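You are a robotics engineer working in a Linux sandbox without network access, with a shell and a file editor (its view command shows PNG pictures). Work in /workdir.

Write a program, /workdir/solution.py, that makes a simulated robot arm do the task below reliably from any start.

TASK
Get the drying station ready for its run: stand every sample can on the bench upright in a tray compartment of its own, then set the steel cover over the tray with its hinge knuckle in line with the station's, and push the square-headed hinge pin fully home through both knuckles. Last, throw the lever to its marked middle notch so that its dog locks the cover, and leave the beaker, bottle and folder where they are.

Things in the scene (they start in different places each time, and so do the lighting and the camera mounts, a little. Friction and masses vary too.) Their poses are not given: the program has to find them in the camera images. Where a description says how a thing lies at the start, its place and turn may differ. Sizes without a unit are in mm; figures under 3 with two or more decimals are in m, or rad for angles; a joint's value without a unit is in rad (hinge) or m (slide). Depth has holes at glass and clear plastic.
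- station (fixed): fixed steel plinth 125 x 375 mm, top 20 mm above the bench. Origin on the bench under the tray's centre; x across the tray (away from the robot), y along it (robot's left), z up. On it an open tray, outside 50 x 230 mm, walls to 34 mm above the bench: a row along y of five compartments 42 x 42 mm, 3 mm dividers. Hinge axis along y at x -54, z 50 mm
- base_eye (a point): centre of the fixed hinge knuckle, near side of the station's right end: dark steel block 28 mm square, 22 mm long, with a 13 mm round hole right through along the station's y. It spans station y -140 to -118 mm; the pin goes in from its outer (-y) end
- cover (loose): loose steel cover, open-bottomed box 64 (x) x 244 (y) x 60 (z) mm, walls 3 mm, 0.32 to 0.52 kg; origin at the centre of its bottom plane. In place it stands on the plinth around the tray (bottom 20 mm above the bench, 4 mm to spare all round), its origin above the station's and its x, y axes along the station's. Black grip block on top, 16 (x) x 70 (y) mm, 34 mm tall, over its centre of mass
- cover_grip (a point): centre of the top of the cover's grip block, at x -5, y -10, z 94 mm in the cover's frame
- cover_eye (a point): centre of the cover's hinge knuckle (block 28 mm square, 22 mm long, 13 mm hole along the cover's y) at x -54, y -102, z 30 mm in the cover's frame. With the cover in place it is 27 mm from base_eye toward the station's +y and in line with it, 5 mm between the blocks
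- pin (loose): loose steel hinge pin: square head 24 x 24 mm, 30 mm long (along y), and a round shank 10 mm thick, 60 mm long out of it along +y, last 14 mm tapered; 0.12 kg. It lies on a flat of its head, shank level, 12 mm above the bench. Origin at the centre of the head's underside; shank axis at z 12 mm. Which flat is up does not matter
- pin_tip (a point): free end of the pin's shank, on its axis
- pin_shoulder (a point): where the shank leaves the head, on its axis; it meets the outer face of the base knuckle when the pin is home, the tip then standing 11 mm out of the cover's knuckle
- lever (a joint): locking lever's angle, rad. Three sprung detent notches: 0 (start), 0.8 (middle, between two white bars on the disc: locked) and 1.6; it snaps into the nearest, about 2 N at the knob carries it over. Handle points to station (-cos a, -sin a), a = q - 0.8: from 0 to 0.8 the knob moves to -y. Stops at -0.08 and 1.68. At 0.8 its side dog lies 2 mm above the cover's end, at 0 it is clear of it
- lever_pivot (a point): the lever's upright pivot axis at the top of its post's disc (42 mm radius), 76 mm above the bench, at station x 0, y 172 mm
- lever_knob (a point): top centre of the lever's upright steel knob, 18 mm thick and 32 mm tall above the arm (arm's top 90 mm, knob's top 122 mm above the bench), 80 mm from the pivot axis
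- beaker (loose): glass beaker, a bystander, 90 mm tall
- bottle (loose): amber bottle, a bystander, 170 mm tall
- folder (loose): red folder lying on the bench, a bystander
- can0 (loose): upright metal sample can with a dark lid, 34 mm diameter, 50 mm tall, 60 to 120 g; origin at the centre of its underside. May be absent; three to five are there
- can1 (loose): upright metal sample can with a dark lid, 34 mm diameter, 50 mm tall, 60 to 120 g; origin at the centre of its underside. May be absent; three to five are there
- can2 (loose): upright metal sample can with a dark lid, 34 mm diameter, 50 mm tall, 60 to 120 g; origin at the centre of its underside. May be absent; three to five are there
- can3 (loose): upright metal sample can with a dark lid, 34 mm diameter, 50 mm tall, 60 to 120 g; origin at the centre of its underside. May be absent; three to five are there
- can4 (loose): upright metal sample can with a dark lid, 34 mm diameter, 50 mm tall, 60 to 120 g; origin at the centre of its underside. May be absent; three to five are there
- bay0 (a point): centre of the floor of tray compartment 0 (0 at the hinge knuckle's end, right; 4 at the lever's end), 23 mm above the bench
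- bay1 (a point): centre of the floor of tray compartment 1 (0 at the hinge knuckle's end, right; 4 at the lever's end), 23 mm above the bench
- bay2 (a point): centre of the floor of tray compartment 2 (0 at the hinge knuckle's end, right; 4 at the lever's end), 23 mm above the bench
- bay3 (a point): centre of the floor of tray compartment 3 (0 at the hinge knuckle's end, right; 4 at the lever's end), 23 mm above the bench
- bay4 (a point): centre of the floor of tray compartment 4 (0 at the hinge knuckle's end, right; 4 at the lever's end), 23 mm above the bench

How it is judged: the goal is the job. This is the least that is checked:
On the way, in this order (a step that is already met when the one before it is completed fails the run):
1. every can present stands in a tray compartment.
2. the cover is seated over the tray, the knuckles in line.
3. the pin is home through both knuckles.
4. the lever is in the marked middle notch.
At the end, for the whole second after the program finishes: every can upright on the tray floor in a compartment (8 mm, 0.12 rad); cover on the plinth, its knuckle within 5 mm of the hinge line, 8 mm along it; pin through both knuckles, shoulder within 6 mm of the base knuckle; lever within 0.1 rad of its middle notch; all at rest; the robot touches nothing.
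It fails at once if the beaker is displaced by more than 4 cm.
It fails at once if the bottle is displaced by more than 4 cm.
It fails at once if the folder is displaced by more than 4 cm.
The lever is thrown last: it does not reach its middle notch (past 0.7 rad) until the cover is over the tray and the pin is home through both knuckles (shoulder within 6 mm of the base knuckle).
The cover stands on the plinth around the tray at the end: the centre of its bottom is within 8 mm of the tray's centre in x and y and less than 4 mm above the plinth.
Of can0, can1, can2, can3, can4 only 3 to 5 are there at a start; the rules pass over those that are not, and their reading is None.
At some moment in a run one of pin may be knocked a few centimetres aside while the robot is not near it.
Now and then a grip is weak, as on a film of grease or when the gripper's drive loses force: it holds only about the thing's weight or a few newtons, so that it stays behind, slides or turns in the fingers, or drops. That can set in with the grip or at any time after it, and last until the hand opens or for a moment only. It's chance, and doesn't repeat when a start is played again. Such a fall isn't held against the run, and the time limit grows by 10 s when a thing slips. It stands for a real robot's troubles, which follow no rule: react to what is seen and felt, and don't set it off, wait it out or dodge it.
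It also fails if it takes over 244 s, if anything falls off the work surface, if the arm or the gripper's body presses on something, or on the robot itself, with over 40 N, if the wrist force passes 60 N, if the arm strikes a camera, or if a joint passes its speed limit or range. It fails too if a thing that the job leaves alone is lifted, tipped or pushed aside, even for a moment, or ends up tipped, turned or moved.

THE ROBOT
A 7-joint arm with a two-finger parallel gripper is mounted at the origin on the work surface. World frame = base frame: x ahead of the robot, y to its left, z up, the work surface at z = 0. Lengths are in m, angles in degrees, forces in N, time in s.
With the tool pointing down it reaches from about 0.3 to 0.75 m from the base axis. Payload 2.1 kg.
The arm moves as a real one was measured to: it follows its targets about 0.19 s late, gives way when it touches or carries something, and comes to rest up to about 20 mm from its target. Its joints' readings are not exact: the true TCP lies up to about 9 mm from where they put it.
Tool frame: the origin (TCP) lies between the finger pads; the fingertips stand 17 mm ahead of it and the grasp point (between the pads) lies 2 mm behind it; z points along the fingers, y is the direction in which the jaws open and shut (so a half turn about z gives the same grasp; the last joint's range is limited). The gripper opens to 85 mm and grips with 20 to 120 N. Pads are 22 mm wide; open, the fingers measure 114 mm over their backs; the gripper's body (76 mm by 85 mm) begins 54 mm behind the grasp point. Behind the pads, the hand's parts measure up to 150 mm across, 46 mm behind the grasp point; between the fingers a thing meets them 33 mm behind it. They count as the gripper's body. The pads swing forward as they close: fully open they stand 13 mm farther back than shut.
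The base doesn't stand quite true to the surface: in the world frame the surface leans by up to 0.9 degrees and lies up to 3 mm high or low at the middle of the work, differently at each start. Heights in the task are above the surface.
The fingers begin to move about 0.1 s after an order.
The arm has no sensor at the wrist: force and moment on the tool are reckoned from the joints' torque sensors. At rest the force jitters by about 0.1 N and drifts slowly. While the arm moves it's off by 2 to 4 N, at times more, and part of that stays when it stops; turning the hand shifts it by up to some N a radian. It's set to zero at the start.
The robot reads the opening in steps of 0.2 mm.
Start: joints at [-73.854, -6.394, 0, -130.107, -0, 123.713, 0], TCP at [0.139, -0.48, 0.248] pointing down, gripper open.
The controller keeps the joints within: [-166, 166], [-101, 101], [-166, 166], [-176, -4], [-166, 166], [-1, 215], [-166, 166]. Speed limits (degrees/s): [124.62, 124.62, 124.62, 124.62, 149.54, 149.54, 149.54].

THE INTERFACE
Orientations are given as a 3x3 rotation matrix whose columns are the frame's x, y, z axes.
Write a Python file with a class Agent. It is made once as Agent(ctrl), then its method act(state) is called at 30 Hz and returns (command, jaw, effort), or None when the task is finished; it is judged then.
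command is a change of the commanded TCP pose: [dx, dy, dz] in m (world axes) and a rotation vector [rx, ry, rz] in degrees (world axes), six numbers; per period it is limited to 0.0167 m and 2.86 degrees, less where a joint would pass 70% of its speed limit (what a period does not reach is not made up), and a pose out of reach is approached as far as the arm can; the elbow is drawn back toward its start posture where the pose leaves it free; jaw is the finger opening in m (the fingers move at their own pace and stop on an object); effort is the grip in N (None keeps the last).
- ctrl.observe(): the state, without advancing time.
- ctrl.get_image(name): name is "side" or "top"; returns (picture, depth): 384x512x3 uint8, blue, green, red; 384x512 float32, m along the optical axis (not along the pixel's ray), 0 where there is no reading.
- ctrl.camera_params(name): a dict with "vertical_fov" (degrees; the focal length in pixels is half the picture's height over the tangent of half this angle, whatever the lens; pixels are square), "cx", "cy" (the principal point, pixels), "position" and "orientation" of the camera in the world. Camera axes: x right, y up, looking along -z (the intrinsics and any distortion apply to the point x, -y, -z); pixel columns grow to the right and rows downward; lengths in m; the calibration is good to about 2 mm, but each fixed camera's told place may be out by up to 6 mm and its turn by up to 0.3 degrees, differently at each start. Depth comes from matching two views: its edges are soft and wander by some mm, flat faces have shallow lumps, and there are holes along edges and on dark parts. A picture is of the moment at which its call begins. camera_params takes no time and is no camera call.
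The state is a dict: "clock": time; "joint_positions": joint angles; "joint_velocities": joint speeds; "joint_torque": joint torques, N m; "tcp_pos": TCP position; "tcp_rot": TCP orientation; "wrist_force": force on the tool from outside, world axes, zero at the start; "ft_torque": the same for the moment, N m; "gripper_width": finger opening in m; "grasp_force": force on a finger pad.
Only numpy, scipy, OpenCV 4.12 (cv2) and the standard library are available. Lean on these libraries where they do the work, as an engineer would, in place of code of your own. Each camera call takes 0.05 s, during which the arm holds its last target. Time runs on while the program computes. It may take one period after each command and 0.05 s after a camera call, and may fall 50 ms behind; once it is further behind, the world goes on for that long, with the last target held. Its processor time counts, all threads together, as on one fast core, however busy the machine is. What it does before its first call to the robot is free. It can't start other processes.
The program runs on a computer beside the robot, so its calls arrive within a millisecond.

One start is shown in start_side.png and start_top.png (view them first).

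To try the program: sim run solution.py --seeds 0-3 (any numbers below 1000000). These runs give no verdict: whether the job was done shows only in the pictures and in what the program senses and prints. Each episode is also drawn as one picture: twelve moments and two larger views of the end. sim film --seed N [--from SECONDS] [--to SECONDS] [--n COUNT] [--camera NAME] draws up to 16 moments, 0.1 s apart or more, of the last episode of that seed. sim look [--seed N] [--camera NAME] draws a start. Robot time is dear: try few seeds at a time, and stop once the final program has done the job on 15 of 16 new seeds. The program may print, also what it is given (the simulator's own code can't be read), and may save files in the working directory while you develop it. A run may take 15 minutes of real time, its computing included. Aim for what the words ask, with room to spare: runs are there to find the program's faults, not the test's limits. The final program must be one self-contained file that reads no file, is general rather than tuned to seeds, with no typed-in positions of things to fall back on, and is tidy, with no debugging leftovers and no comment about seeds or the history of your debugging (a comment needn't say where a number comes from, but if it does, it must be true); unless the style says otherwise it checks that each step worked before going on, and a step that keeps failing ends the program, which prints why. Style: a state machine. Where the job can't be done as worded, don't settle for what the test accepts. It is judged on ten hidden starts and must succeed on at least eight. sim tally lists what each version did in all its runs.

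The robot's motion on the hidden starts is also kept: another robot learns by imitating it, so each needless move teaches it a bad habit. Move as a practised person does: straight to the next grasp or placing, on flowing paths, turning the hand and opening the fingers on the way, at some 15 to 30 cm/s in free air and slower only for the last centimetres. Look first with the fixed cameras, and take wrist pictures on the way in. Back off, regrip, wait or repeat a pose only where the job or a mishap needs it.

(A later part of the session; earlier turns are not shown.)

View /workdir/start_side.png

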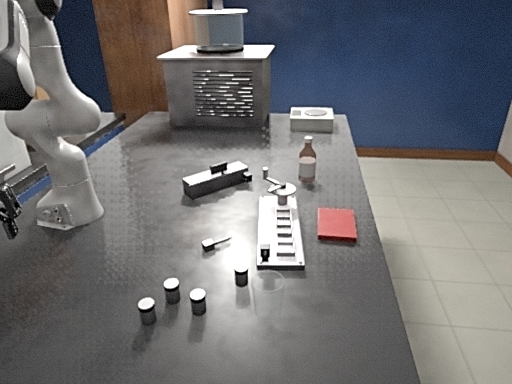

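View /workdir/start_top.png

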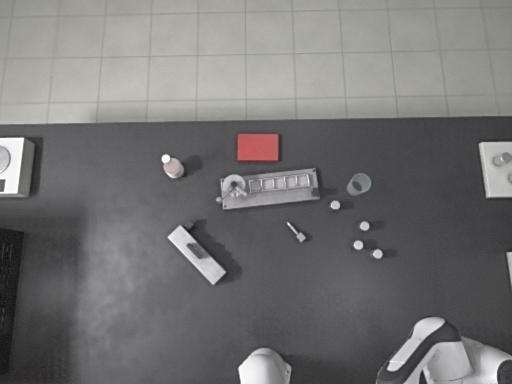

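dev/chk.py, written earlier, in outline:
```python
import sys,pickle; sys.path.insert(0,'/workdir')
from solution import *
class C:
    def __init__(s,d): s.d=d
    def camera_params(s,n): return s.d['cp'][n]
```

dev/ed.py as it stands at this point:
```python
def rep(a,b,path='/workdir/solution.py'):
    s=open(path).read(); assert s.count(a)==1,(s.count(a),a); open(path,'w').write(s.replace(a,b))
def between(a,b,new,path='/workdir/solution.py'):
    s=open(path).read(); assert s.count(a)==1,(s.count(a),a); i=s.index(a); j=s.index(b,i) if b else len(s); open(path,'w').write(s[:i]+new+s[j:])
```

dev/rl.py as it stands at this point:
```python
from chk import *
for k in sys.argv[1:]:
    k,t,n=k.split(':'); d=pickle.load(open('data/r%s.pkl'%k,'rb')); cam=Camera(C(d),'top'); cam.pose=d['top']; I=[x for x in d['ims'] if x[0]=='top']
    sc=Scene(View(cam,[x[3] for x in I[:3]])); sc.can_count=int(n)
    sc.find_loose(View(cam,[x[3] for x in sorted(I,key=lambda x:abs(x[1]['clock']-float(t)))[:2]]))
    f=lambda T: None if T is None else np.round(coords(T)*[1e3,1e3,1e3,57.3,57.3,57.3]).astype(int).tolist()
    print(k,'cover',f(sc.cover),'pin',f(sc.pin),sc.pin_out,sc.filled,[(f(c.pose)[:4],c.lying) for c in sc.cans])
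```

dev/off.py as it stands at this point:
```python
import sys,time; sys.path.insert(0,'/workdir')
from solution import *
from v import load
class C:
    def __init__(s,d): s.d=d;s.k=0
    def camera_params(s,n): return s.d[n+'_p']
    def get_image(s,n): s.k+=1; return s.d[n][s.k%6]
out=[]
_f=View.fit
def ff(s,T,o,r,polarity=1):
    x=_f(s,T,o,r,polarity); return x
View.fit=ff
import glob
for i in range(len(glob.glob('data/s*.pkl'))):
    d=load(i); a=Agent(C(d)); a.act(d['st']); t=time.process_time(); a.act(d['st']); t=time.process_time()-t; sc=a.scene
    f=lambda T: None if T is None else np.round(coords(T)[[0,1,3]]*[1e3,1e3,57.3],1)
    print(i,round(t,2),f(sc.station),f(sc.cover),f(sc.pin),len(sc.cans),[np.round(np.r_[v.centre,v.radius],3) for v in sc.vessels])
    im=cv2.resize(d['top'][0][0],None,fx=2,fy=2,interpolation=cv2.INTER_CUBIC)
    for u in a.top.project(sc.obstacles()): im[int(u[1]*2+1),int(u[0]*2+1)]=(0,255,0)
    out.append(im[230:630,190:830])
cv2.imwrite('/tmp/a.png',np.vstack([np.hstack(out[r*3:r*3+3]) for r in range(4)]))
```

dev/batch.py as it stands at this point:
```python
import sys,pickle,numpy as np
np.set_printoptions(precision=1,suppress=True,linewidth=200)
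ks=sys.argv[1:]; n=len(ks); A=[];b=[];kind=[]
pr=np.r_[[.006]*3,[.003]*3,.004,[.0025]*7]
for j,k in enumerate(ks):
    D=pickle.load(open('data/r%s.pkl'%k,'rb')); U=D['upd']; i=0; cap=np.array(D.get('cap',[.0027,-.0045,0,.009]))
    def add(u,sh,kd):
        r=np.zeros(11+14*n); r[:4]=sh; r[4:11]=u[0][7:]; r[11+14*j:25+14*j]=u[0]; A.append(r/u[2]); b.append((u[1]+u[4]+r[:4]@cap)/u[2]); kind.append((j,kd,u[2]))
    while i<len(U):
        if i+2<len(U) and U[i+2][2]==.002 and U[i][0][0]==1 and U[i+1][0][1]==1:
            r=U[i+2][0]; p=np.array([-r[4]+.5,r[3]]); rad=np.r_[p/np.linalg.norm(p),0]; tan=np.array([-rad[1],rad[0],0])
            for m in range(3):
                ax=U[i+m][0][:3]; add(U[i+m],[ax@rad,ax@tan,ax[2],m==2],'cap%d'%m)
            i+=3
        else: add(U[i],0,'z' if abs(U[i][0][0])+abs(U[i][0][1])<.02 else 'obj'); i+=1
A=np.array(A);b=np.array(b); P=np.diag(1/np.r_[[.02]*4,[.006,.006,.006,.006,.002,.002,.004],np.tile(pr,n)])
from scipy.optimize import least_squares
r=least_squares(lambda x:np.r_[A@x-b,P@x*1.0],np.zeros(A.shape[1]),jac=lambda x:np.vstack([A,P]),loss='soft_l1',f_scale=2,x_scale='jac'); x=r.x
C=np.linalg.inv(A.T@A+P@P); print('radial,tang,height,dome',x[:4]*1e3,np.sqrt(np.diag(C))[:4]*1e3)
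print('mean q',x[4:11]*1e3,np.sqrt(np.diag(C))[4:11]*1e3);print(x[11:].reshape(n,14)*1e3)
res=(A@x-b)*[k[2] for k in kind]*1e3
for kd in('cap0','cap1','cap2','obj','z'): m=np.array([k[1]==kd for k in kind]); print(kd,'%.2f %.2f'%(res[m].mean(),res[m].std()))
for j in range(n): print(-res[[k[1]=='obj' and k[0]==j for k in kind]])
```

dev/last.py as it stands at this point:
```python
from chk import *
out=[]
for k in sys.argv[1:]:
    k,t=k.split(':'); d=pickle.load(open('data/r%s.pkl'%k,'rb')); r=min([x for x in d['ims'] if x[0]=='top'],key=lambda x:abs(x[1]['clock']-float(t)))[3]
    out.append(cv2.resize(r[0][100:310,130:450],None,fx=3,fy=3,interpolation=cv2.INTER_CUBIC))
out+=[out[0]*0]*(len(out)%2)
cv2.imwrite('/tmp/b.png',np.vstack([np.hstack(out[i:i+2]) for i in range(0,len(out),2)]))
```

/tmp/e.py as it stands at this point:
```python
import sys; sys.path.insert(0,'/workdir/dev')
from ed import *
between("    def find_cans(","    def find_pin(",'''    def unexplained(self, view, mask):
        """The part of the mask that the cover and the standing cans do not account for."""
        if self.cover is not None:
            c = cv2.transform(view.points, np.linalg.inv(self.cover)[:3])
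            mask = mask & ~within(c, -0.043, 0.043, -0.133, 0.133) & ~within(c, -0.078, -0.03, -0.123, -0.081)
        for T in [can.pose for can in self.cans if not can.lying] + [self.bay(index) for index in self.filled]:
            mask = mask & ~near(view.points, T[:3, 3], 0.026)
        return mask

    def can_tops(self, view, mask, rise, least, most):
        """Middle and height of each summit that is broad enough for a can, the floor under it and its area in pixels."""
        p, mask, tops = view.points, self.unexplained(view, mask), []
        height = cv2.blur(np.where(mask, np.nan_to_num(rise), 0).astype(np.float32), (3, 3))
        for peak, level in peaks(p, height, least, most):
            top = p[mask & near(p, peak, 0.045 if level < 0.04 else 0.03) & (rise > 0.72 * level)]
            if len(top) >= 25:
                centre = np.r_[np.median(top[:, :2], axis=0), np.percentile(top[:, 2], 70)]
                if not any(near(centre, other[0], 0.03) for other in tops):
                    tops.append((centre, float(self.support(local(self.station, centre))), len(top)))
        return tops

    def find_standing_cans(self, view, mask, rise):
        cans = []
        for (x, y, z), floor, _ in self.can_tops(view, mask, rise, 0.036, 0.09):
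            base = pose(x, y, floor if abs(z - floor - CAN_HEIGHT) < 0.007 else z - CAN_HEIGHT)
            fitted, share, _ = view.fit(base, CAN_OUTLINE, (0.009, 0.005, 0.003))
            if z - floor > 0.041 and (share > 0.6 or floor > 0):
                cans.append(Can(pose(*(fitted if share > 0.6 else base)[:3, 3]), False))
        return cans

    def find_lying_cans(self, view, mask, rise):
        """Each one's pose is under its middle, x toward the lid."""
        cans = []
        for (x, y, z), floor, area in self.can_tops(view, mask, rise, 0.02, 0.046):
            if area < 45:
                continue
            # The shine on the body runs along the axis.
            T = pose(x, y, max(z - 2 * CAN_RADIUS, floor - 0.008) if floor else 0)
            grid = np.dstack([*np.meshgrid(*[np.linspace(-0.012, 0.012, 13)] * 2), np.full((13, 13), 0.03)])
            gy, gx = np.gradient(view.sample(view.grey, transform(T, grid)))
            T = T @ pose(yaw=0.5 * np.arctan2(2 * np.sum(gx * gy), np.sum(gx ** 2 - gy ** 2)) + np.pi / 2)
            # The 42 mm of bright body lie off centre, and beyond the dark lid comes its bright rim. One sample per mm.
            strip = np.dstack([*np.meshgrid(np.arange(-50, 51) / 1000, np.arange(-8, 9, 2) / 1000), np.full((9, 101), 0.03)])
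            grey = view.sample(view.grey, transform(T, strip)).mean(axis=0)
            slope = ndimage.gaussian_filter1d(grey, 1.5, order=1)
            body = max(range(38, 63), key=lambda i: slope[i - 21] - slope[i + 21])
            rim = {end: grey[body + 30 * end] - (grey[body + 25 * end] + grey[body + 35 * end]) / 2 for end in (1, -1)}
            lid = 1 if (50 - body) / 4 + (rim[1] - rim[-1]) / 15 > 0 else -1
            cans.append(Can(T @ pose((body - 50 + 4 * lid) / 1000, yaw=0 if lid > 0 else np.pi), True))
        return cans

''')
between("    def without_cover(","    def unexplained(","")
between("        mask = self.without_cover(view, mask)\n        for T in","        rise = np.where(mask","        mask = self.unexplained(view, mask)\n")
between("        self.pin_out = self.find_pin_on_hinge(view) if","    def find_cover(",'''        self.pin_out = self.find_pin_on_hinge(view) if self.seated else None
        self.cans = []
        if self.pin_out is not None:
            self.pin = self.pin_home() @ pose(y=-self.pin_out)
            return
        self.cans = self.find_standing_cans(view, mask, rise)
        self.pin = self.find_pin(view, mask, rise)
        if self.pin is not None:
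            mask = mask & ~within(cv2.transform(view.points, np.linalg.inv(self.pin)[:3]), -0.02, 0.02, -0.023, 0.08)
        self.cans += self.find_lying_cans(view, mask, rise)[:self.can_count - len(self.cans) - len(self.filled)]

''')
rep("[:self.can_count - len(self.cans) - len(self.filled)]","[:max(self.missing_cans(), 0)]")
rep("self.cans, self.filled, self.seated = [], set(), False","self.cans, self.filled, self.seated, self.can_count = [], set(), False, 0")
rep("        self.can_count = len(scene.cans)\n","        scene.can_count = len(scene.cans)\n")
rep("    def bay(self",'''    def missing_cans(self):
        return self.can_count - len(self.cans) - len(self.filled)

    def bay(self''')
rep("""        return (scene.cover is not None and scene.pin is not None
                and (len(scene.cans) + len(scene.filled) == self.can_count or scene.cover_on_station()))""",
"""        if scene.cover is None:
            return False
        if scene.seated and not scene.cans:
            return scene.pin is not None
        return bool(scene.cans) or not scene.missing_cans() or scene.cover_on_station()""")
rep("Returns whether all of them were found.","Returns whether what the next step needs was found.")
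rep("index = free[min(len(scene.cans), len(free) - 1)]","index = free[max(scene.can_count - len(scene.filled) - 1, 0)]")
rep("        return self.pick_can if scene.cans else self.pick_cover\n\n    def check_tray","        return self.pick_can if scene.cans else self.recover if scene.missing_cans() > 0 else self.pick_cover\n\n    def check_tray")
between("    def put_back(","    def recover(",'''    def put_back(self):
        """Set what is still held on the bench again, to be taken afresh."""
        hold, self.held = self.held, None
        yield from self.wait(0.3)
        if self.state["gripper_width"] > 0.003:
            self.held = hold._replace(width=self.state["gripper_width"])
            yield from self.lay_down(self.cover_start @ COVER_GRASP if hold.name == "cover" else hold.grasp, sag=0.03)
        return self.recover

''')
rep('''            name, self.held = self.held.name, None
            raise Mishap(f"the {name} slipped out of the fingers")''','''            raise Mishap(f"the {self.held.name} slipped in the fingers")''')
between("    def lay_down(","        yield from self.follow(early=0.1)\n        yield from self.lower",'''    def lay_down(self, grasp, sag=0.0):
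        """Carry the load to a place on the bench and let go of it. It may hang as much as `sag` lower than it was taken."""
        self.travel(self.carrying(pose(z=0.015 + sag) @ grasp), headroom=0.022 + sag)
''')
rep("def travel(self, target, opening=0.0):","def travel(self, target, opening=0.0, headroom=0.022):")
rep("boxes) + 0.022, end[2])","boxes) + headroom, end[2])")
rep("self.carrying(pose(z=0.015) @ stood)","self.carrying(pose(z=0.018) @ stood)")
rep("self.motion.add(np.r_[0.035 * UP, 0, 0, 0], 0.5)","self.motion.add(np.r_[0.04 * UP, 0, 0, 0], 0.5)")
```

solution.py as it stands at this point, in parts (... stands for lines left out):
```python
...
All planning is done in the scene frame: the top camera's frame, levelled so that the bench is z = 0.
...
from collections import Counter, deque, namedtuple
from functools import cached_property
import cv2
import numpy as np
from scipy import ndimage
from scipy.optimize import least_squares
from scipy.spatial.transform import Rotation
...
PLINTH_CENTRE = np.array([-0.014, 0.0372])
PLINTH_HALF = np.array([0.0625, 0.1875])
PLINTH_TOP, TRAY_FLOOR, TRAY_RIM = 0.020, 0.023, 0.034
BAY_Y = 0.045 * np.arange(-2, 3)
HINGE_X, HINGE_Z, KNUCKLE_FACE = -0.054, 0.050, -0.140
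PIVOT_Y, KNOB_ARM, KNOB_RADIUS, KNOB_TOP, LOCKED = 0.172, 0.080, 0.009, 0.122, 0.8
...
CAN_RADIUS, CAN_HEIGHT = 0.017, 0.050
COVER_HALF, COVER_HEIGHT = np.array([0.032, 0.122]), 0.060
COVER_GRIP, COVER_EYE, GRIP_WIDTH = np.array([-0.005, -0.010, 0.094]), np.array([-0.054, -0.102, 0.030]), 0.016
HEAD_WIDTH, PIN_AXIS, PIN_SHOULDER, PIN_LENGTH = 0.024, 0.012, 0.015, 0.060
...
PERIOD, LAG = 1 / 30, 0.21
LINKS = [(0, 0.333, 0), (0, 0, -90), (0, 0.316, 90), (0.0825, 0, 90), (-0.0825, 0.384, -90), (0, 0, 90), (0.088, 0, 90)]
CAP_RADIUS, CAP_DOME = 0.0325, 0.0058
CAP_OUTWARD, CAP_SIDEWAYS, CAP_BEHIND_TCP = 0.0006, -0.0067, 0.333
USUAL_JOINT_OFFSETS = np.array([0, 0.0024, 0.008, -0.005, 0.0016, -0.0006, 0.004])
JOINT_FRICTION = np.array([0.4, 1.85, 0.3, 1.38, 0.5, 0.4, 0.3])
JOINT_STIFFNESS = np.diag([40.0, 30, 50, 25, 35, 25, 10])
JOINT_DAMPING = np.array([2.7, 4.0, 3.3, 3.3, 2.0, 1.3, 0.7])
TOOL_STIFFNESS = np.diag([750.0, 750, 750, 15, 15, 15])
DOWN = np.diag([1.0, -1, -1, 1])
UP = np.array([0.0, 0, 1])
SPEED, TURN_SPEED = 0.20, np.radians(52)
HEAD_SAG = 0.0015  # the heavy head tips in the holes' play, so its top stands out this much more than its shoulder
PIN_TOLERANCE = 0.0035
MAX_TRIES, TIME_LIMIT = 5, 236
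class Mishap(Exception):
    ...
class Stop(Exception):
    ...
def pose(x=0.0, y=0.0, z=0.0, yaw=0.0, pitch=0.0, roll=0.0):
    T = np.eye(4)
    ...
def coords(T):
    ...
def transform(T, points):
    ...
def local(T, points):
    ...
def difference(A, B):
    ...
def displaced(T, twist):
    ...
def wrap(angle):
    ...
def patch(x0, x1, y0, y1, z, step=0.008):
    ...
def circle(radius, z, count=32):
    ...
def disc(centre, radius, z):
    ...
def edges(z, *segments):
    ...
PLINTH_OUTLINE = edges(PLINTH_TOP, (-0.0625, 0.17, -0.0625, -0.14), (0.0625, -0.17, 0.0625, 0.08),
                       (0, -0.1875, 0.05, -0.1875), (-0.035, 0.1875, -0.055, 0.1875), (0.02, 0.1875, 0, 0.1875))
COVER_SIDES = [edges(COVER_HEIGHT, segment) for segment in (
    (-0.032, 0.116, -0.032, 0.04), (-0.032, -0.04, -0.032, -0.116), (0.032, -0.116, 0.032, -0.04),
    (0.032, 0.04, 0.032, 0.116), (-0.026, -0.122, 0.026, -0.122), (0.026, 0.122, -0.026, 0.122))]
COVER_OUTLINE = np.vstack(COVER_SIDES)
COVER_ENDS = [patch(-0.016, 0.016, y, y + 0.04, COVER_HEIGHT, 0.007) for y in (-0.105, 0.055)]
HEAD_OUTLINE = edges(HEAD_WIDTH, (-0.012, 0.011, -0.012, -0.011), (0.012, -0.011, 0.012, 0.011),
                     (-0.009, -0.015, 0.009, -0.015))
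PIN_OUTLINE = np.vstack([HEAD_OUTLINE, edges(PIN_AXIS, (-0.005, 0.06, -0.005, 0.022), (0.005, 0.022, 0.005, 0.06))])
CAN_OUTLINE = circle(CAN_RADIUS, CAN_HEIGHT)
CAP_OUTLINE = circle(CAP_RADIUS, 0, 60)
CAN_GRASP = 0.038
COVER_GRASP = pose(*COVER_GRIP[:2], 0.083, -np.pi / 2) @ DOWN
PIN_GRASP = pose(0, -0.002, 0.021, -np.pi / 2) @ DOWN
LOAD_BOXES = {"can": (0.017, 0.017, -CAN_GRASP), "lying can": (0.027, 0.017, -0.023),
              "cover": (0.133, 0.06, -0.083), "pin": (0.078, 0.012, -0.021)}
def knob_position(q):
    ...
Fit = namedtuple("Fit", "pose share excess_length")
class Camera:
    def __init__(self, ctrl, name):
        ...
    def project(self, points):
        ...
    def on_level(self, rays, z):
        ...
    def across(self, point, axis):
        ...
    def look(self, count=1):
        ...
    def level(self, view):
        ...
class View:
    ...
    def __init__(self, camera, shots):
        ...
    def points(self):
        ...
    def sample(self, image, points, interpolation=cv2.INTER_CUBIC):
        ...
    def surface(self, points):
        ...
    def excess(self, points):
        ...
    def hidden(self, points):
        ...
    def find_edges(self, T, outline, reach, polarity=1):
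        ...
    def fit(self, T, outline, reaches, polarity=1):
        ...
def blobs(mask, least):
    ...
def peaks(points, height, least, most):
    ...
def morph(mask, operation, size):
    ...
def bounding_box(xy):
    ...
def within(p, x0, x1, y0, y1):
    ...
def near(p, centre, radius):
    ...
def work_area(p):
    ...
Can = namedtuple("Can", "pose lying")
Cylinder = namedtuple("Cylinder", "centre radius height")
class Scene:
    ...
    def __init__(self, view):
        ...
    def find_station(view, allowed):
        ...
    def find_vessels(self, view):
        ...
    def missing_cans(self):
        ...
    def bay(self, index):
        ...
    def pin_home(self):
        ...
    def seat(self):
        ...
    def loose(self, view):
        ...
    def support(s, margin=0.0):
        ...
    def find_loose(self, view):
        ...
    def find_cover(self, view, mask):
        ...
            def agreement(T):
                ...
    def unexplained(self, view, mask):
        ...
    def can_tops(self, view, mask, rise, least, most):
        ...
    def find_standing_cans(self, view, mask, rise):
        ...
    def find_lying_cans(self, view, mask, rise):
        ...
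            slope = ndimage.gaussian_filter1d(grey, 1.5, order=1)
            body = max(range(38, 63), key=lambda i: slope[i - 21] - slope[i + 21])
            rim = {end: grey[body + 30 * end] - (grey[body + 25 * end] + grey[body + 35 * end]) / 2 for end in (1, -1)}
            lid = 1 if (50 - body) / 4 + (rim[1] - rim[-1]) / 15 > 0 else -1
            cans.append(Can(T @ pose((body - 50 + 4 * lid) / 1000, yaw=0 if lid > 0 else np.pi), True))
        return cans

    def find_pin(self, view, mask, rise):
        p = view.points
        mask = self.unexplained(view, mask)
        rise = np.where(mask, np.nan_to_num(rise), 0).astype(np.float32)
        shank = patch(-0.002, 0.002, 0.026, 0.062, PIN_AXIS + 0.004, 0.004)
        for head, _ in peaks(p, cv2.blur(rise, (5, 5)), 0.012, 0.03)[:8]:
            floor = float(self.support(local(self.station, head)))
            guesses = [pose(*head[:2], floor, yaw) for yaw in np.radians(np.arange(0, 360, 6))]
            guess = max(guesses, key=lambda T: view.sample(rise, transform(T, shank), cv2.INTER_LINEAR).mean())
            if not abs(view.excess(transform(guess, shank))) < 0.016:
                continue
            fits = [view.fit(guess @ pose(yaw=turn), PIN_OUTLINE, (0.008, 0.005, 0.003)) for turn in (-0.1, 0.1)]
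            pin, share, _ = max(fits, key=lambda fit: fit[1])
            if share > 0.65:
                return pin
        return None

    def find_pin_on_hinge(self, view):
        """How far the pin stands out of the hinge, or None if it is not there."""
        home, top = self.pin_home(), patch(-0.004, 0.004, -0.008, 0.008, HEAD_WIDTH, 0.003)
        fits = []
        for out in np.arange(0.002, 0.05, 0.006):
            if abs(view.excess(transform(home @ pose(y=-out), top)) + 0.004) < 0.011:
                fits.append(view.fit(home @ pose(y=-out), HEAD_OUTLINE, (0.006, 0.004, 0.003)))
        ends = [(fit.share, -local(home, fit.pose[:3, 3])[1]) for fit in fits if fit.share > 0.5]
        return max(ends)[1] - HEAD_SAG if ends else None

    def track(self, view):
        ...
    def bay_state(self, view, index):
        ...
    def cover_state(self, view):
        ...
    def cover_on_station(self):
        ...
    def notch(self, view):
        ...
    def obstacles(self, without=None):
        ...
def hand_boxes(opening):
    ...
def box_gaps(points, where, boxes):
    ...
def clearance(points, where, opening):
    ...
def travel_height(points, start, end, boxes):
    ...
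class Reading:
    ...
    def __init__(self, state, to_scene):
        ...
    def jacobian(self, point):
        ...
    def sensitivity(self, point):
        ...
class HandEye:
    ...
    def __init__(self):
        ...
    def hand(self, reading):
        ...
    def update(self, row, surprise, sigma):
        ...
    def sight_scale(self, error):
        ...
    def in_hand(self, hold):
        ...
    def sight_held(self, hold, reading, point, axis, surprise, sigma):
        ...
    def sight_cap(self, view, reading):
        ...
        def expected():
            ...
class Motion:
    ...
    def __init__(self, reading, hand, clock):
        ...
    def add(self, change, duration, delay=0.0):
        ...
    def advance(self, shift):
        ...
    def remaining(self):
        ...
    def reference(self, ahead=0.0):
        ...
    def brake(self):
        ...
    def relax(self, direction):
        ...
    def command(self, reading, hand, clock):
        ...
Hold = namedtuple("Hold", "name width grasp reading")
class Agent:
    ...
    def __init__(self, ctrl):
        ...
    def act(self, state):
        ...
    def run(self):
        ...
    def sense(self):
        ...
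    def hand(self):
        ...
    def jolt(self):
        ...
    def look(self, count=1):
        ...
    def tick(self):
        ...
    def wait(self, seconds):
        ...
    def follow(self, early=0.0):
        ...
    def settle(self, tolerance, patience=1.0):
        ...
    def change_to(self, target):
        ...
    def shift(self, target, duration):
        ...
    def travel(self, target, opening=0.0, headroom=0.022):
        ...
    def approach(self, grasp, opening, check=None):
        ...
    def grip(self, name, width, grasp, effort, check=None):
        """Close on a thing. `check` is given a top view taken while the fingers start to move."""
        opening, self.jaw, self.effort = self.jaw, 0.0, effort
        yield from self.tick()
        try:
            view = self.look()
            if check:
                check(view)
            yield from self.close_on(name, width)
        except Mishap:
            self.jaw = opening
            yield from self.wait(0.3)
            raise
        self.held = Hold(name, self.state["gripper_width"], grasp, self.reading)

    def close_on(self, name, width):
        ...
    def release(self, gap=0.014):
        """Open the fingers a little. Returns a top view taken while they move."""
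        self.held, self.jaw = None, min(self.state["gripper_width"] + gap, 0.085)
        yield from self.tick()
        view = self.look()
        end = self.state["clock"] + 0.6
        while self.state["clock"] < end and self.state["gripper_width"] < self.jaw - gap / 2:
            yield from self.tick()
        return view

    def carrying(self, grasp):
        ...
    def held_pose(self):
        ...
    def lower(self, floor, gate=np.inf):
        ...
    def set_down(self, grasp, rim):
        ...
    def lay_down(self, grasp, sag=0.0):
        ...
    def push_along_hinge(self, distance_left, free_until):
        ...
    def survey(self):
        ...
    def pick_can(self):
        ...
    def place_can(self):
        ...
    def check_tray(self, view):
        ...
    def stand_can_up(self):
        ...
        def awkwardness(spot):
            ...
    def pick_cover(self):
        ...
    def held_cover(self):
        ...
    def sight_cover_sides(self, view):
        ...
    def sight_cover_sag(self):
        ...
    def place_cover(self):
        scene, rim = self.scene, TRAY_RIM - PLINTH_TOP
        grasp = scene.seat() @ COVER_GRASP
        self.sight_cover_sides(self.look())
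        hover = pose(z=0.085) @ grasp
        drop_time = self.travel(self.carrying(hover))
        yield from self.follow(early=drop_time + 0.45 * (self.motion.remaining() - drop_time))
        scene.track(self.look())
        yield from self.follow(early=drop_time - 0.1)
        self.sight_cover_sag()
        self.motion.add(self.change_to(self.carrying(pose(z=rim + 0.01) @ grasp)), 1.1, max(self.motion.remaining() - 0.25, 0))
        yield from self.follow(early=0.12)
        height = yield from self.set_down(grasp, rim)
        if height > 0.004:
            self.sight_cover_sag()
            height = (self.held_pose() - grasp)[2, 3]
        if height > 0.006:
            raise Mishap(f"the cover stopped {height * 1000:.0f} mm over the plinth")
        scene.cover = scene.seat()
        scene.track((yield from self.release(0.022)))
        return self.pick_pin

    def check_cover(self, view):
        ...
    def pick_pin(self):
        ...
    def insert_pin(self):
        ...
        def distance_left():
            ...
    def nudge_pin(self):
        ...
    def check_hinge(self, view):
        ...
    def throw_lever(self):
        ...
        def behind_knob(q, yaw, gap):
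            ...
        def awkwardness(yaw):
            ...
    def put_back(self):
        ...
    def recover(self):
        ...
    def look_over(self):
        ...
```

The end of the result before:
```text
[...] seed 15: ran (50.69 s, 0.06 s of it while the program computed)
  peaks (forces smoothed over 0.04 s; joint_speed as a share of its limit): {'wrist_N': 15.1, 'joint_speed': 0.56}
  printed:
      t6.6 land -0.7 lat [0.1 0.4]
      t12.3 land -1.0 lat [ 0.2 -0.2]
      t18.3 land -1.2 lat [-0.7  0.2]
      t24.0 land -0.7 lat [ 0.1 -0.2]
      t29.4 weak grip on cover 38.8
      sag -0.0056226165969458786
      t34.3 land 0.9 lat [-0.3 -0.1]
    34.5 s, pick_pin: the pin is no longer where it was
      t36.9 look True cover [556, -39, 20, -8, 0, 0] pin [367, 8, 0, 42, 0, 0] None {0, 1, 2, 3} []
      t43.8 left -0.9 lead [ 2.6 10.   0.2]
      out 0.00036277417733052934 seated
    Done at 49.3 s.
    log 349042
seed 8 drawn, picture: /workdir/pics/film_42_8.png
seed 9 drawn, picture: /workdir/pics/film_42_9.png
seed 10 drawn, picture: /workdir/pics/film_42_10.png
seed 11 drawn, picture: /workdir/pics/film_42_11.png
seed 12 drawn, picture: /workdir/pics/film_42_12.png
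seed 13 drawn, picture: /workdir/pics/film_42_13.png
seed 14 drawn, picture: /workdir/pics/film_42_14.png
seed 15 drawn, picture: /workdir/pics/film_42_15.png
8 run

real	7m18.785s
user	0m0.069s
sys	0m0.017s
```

```bash
cd /workdir; cat > dev/tr.py <<'E'
from chk import *
d=pickle.load(open('data/r%s.pkl'%sys.argv[1],'rb')); cam=Camera(C(d),'top'); cam.pose=d['top']; I=[x for x in d['ims'] if x[0]=='top']
v=View(cam,[x[3] for x in I[:3]]); sc=Scene(v); sc.find_loose(v); sc.cans=[]; out=[]; p0=sc.pin
for n,st,nm,r in I[3:]:
    v=View(cam,[r]); h=sc.pin is not None and (v.hidden(transform(sc.pin, patch(-0.018, 0.018, -0.022, 0.07, PIN_AXIS))),v.fit(sc.pin,PIN_OUTLINE,(.005,.003)).share); sc.track(v)
    print('%.1f'%st['clock'],nm,h,None if sc.pin is None else coords(sc.pin)[[0,1,3]]*[1e3,1e3,57])
    out.append(crop(cam,r[0],p0[:3,3],50,3,transform(p0,PIN_OUTLINE[::3,:3])))
out=out[:18]; out+=[out[0]*0]*(-len(out)%6)
cv2.imwrite('/tmp/b.png',np.vstack([np.hstack(out[i:i+6]) for i in range(0,len(out),6)]))
E
python3 dev/tr.py 349042; python3 dev/batch.py 384227 369276 395938 344305 351620 391366 367094 349042
```

View /tmp/b.png

```text
1.5 pick_can/approach/follow (np.False_, np.float64(0.8490566037735849)) [438.1  21.    2. ]
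2.3 pick_can/grip (np.False_, np.float64(0.8490566037735849)) [438.1  20.9   2. ]
6.7 place_can/release (np.True_, 0.0) [438.1  20.9   2. ]
9.1 pick_can/grip (np.False_, np.float64(0.9433962264150944)) [438.9  20.9   3.3]
12.3 place_can/release (np.True_, 0.0) [438.9  20.9   3.3]
14.7 pick_can/grip (np.False_, np.float64(0.9811320754716981)) [438.7  21.    3. ]
18.3 place_can/release (np.True_, np.float64(0.4716981132075472)) [438.7  21.    3. ]
20.7 pick_can/grip (np.False_, np.float64(0.8490566037735849)) [438.   21.    1.9]
24.0 place_can/release (np.False_, np.float64(1.0)) [438.8  20.9   3.1]
27.2 pick_cover/approach/follow (np.False_, np.float64(0.9811320754716981)) [438.7  21.    2.8]
28.2 pick_cover/grip (np.False_, 0.0) [367.1   8.4  42.2]
28.6 pick_cover/grip/close_on (np.False_, np.float64(0.9622641509433962)) [367.1   8.5  42.2]
30.5 place_cover/follow (np.False_, np.float64(0.9433962264150944)) [367.    8.6  42.4]
34.3 place_cover/release (np.True_, 0.0) [367.    8.6  42.4]
36.7 recover/settle (np.False_, np.float64(0.9811320754716981)) [367.1   8.5  42.1]
36.7 recover/settle (np.False_, np.float64(1.0)) [367.1   8.5  42. ]
38.4 pick_pin/grip (np.True_, np.float64(0.1320754716981132)) [367.1   8.5  42. ]
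43.8 insert_pin/release (np.False_, 0.0) None
46.0 throw_lever/approach/follow False None
radial,tang,height,dome [ 0.6 -5.9  4.9  5.7] [0.8 0.7 2.5 1.1]
mean q [ 0.   3.   7.9 -5.   1.8 -0.4 10.1] [1.9 1.8 1.9 1.6 1.9 1.8 3.4]
[[ 1.  -1.8 -1.4  1.4 -2.1 -0.8  1.6 -0.7  0.4 -0.8 -0.4  0.1 -0.6  0.2]
 [ 7.   3.3 -3.1  1.6 -2.5 -1.4  0.9 -0.7 -0.5 -0.2  0.4 -1.  -0.1 -0.1]
 [-0.5  1.7  1.   5.5 -0.8 -1.6 -3.9 -1.   0.6 -0.4 -0.3 -0.1 -0.4  0.2]
 [-6.8 -1.1  3.2 -0.1  0.2  1.4 -2.8  0.9  1.   0.1 -1.2 -0.3  0.4  0.4]
 [ 1.3  4.5 -5.4  4.2 -3.7 -1.4  0.1 -0.6 -0.8 -0.  -0.4  0.4  0.3  0.2]
 [ 3.2  2.7  3.2  0.6 -2.   0.2 -2.   0.4 -1.3  0.2 -0.4  0.9  0.4  0.9]
 [-3.2  4.1  2.7 -0.7 -0.7  1.3 -5.2  1.3 -0.5  1.1  0.3  0.8 -0.4  0. ]
 [ 0.2  2.8 -5.2  2.9 -0.9  0.3  2.5  0.4  1.6  1.2  1.2  1.8 -0.2  0.6]]
cap0 -0.01 0.45
cap1 0.01 0.60
cap2 -0.01 1.07
obj 0.14 0.77
z -0.16 1.01
[-0.1  1.1 -0.5  0.3 -0.6  0.3  0.6]
[-0.   0.2  0.3 -0.3 -1.6  0.1]
[-0.2  1.   0.1 -2.  -0.3]
[ 0.1  1.   0.7 -1.1 -2.  -1.3 -0.7]
[-0.1  0.1 -0.   0.2 -0.2]
[ 1.4 -0.2 -2.1 -0.6  0.5]
[-0.3 -0.1 -0.   0.   0.1]
[-0.6  0.6 -0.4  0.8 -0.7  0. ]
```

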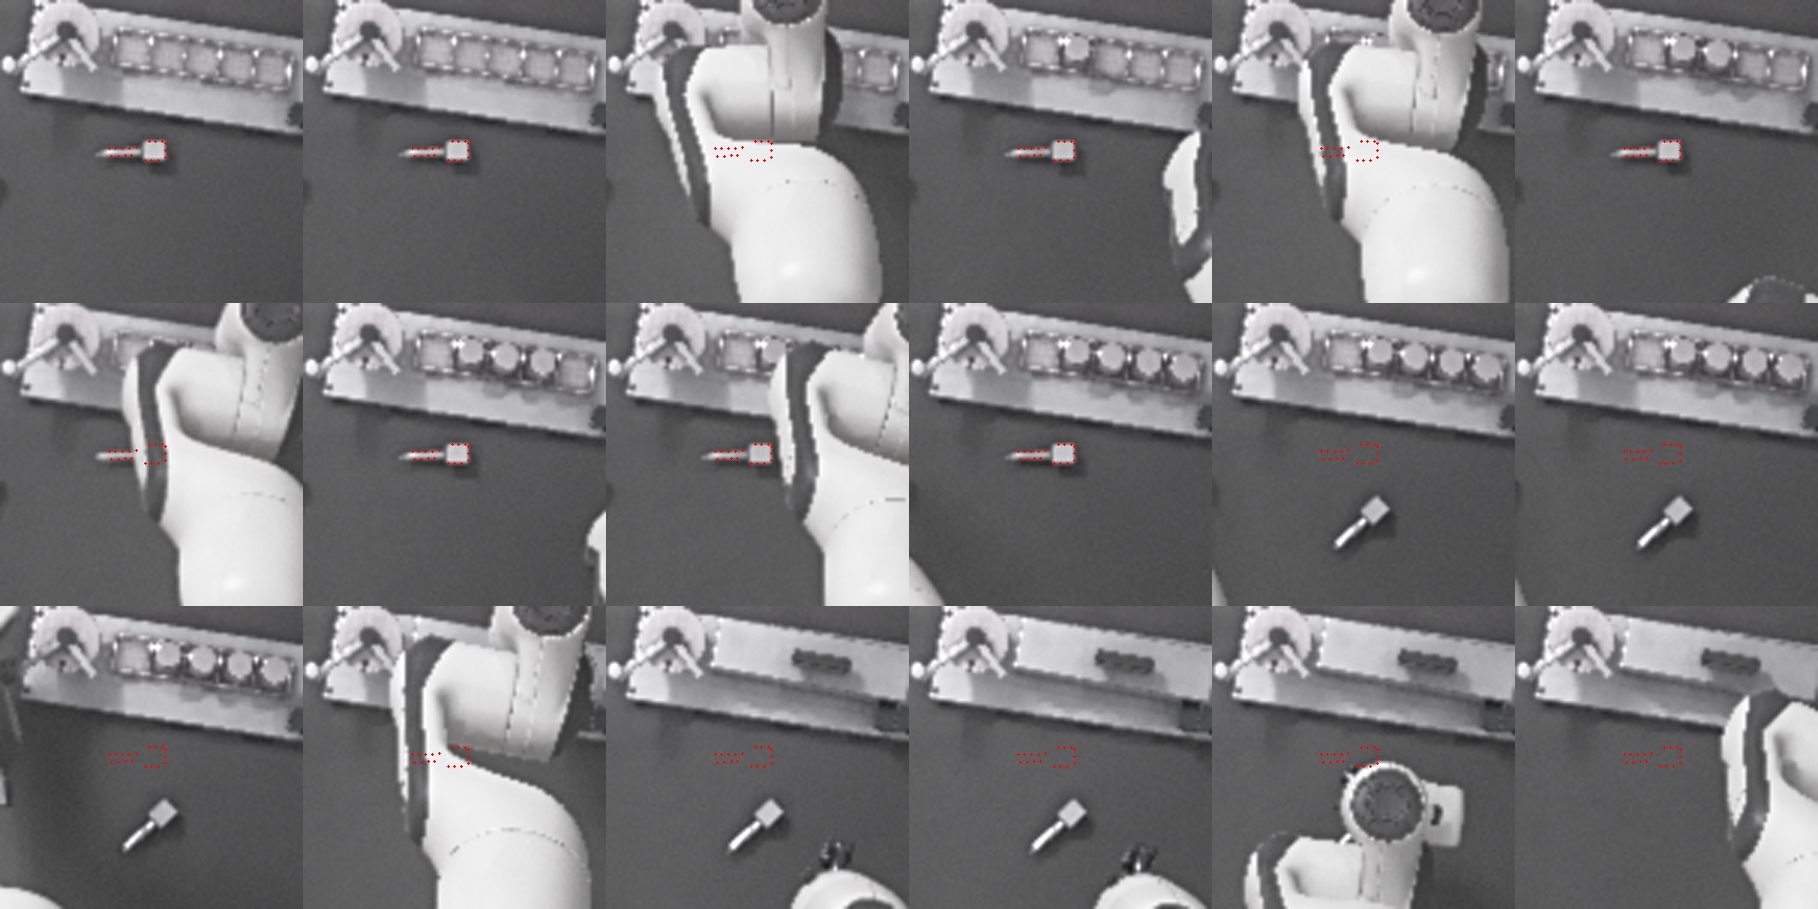

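```bash
cd /workdir; cat > /tmp/e.py <<'E'
import sys; sys.path.insert(0,'/workdir/dev')
from ed import *
between("    def find_pin(self","    def find_pin_on_hinge(",'''    def find_pin(self, view, mask, rise):
        """A head with a thin shank out of it, and clear bench around both."""
        mask = self.unexplained(view, mask) & ~morph(rise > 0.1, cv2.MORPH_DILATE, 7)
        rise = np.where(mask, np.nan_to_num(rise), 0).astype(np.float32)
        shank = patch(-0.002, 0.002, 0.026, 0.062, PIN_AXIS + 0.004, 0.004)
        beside = np.vstack([shank + [side, 0.008, -0.016] for side in (-0.018, 0.018)])
        turns = np.array([pose(yaw=yaw)[:3, :3] for yaw in np.radians(np.arange(0, 360, 6))])
        fits = []
        for head, _ in peaks(view.points, cv2.blur(rise, (5, 5)), 0.012, 0.03):
            base = np.r_[head[:2], self.support(local(self.station, head))]
            on, off = (view.sample(rise, base + part @ turns.transpose(0, 2, 1), cv2.INTER_LINEAR) for part in (shank, beside))
            ridge = np.percentile(on, 25, axis=1) - off.mean(axis=1)
            guess = pose(*base, np.radians(6 * ridge.argmax()))
            if ridge.max() > 0.002 and abs(view.excess(transform(guess, shank))) < 0.016:
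                fits += [view.fit(guess @ pose(yaw=turn), PIN_OUTLINE, (0.008, 0.005, 0.003)) for turn in (-0.1, 0.1)]
        best = max(fits, key=lambda fit: fit.share, default=None)
        return best.pose if best and best.share > 0.7 else None

''')
rep("""        self.sight_cover_sides(self.look())
""","""        view = self.look()
        self.sight_cover_sides(view)
        scene.track(view)
""")
E
python3 /tmp/e.py; python3 dev/rl.py A:8.3:5 B:9.2:5 C:43:0 D:16.7:5 A:58:5 349042:30.5:0 349042:28.6:0 | cut -c1-220; OMP_NUM_THREADS=1 python3 dev/off.py | cut -c1-76
cat > dev/acc.py <<'E'
from chk import *
for k in sys.argv[1:]:
    d=pickle.load(open('data/r%s.pkl'%k,'rb')); cam=Camera(C(d),'top'); cam.pose=d['top']; S=d['station']; I=[x for x in d['ims'] if x[0]=='top']
    v=View(cam,[[x for x in I if x[2].startswith('pick_cover')][-1][3]]); o=[]
    for y in BAY_Y[::-1]:
        T=S@pose(0,y,.023)
        if abs(v.excess(transform(T,disc((0,0),.008,.05))))<.01: f=v.fit(T,CAN_OUTLINE,(.006,.004,.003)); o.append(local(T,f.pose[:3,3])[:2]*1e3)
    c=[]
    for nm in('pick_pin/grip','throw'):
        v=View(cam,[[x for x in I if x[2].startswith(nm)][0][3]]); f=v.fit(S@pose(z=.02),COVER_OUTLINE,(.006,.004,.003)); c+=[coords(np.linalg.inv(S)@f.pose)[[0,1,3]]*1e3,round(float(f.share),2)]
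    print(k,*o,'| cover',*c)
E
python3 dev/acc.py 384227 369276 395938 344305 351620 391366 367094 349042
```

```text
A cover [401, 438, 2, 158, 3, 0] pin [401, 154, 0, 4, 0, 0] None set() [([410, -277, 0, 0], False), ([471, -254, 0, 0], False), ([594, -158, 0, -79], True)]
B cover [372, 425, 0, 130, 0, 0] pin [440, 78, 0, 12, 0, 0] None set() [([497, -158, 0, 0], False), ([457, -393, 0, 0], False), ([370, -282, 0, 0], False), ([456, -261, 0, 0], False), ([478, -190, 0, 147], True)]
C cover None pin [499, 58, 0, -60, 0, 0] None set() []
D cover [456, 341, 0, 156, 0, 0] pin [440, -117, 0, -6, 0, 0] None set() [([454, -488, 0, 0], False), ([535, -438, 0, 0], False), ([406, -336, 0, -90], True)]
A cover [532, 39, 20, -8, 0, 0] pin [350, -66, 0, -158, 0, 0] None set() []
349042 cover None pin [367, 9, 0, 42, 0, 0] None set() []
349042 cover None pin [367, 8, 0, 42, 0, 0] None set() []
0 0.45 [629.9 -19.9  -8.5] [362.9 409.7 166.1] [445.1 189.8  45.2] 5 [array(
1 0.46 [680.7  59.9   7.8] [382.4 439.4 149.6] [533.5  -9.6 -28.5] 4 [array(
2 0.5 [ 695.8 -117.8   -7. ] [512.  354.9 123. ] [486.5  29.7   8.3] 4 [arra
3 0.43 [631.5  -9.1   1.4] [417.5 248.  141. ] [475.1  31.6  -2.6] 4 [array(
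4 0.41 [531.8  39.4  -7.5] [397.7 439.6 158.6] [400.9 154.2   3.3] 3 [array(
5 0.45 [644.3   9.7  -4. ] [372.1 424.5 129.7] [440.6  78.1  12.3] 5 [array(
6 0.48 [656.8  -2.5  -1.9] [535.5 248.4 151.4] [508.2  14.1 -34. ] 5 [array(
7 0.42 [667.3 -63.   -4.6] [456.  341.1 156.5] [ 492.3 -134.5  -39.5] 4 [arr
8 0.44 [611.5 -76.9   4.8] [363.7 282.7 150.7] [455.9  67.5  -5.3] 5 [array(
9 0.49 [664.4   7.7   4.6] [368.5 276.  143. ] [466.1  27.9 -43.3] 4 [array(
10 0.48 [577.8 -50.2  -6.2] [383.9 282.7 142.5] [445.4 119.6  18.4] 5 [array
11 0.39 [590.1 -99.   -8. ] [414.2 384.1 174. ] [ 430.9 -111.7    5.7] 4 [ar
384227 [ 2.1 -1.7] [-1.2  0.6] [ 0.5 -0.5] [ 1.8 -1.3] [ 0.4 -0.7] | cover [  2.   -1.  -15.8] 0.79 [-0.1 -1.  -2.2] 0.81
369276 [ 2.3 -1.1] [2.1 0.7] [ 0.9 -1.8] [ 0.2 -1.8] | cover [-0.8 -2.4 -7.6] 0.73 [  2.1   3.4 -17.8] 0.88
395938 [ 1.2 -2. ] [ 0.3 -1.9] [ 2.  -2.5] [ 1.7 -1.5] [ 2.6 -3.2] | cover [  0.7   0.5 -34. ] 0.93 [  1.4   0.8 -21.5] 0.75
344305 [-3.4 -2.2] [1.5 0.2] [ 0.4 -2.4] [-1.2 -3.5] | cover [  2.   -0.2 -13.3] 0.8 [  2.1  -0.6 -13.5] 0.75
351620 [ 2.4 -0.1] [0.3 0.7] [0.3 1.6] [0.  0.1] [0.1 0.6] | cover [  1.2  -2.6 -19.1] 0.77 [  1.4  -2.8 -19.8] 0.92
391366 [1.9 0.7] [1.  0.5] [-1.8 -4.2] | cover [  1.1  -2.3 -17.3] 0.9 [  1.2  -2.4 -17.1] 0.92
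367094 [-1.6  1.2] [-0.1  1.7] [ 0.8 -0.2] | cover [  1.8  -2.  -17.7] 0.97 [  1.8  -1.9 -18.4] 0.96
349042 [ 0.3 -0.5] [1.2 1.2] [ 0.7 -1.1] [ 1.2 -0.1] | cover [  1.5  -3.3 -23.2] 0.71 [  1.1  -3.  -30. ] 0.82
```

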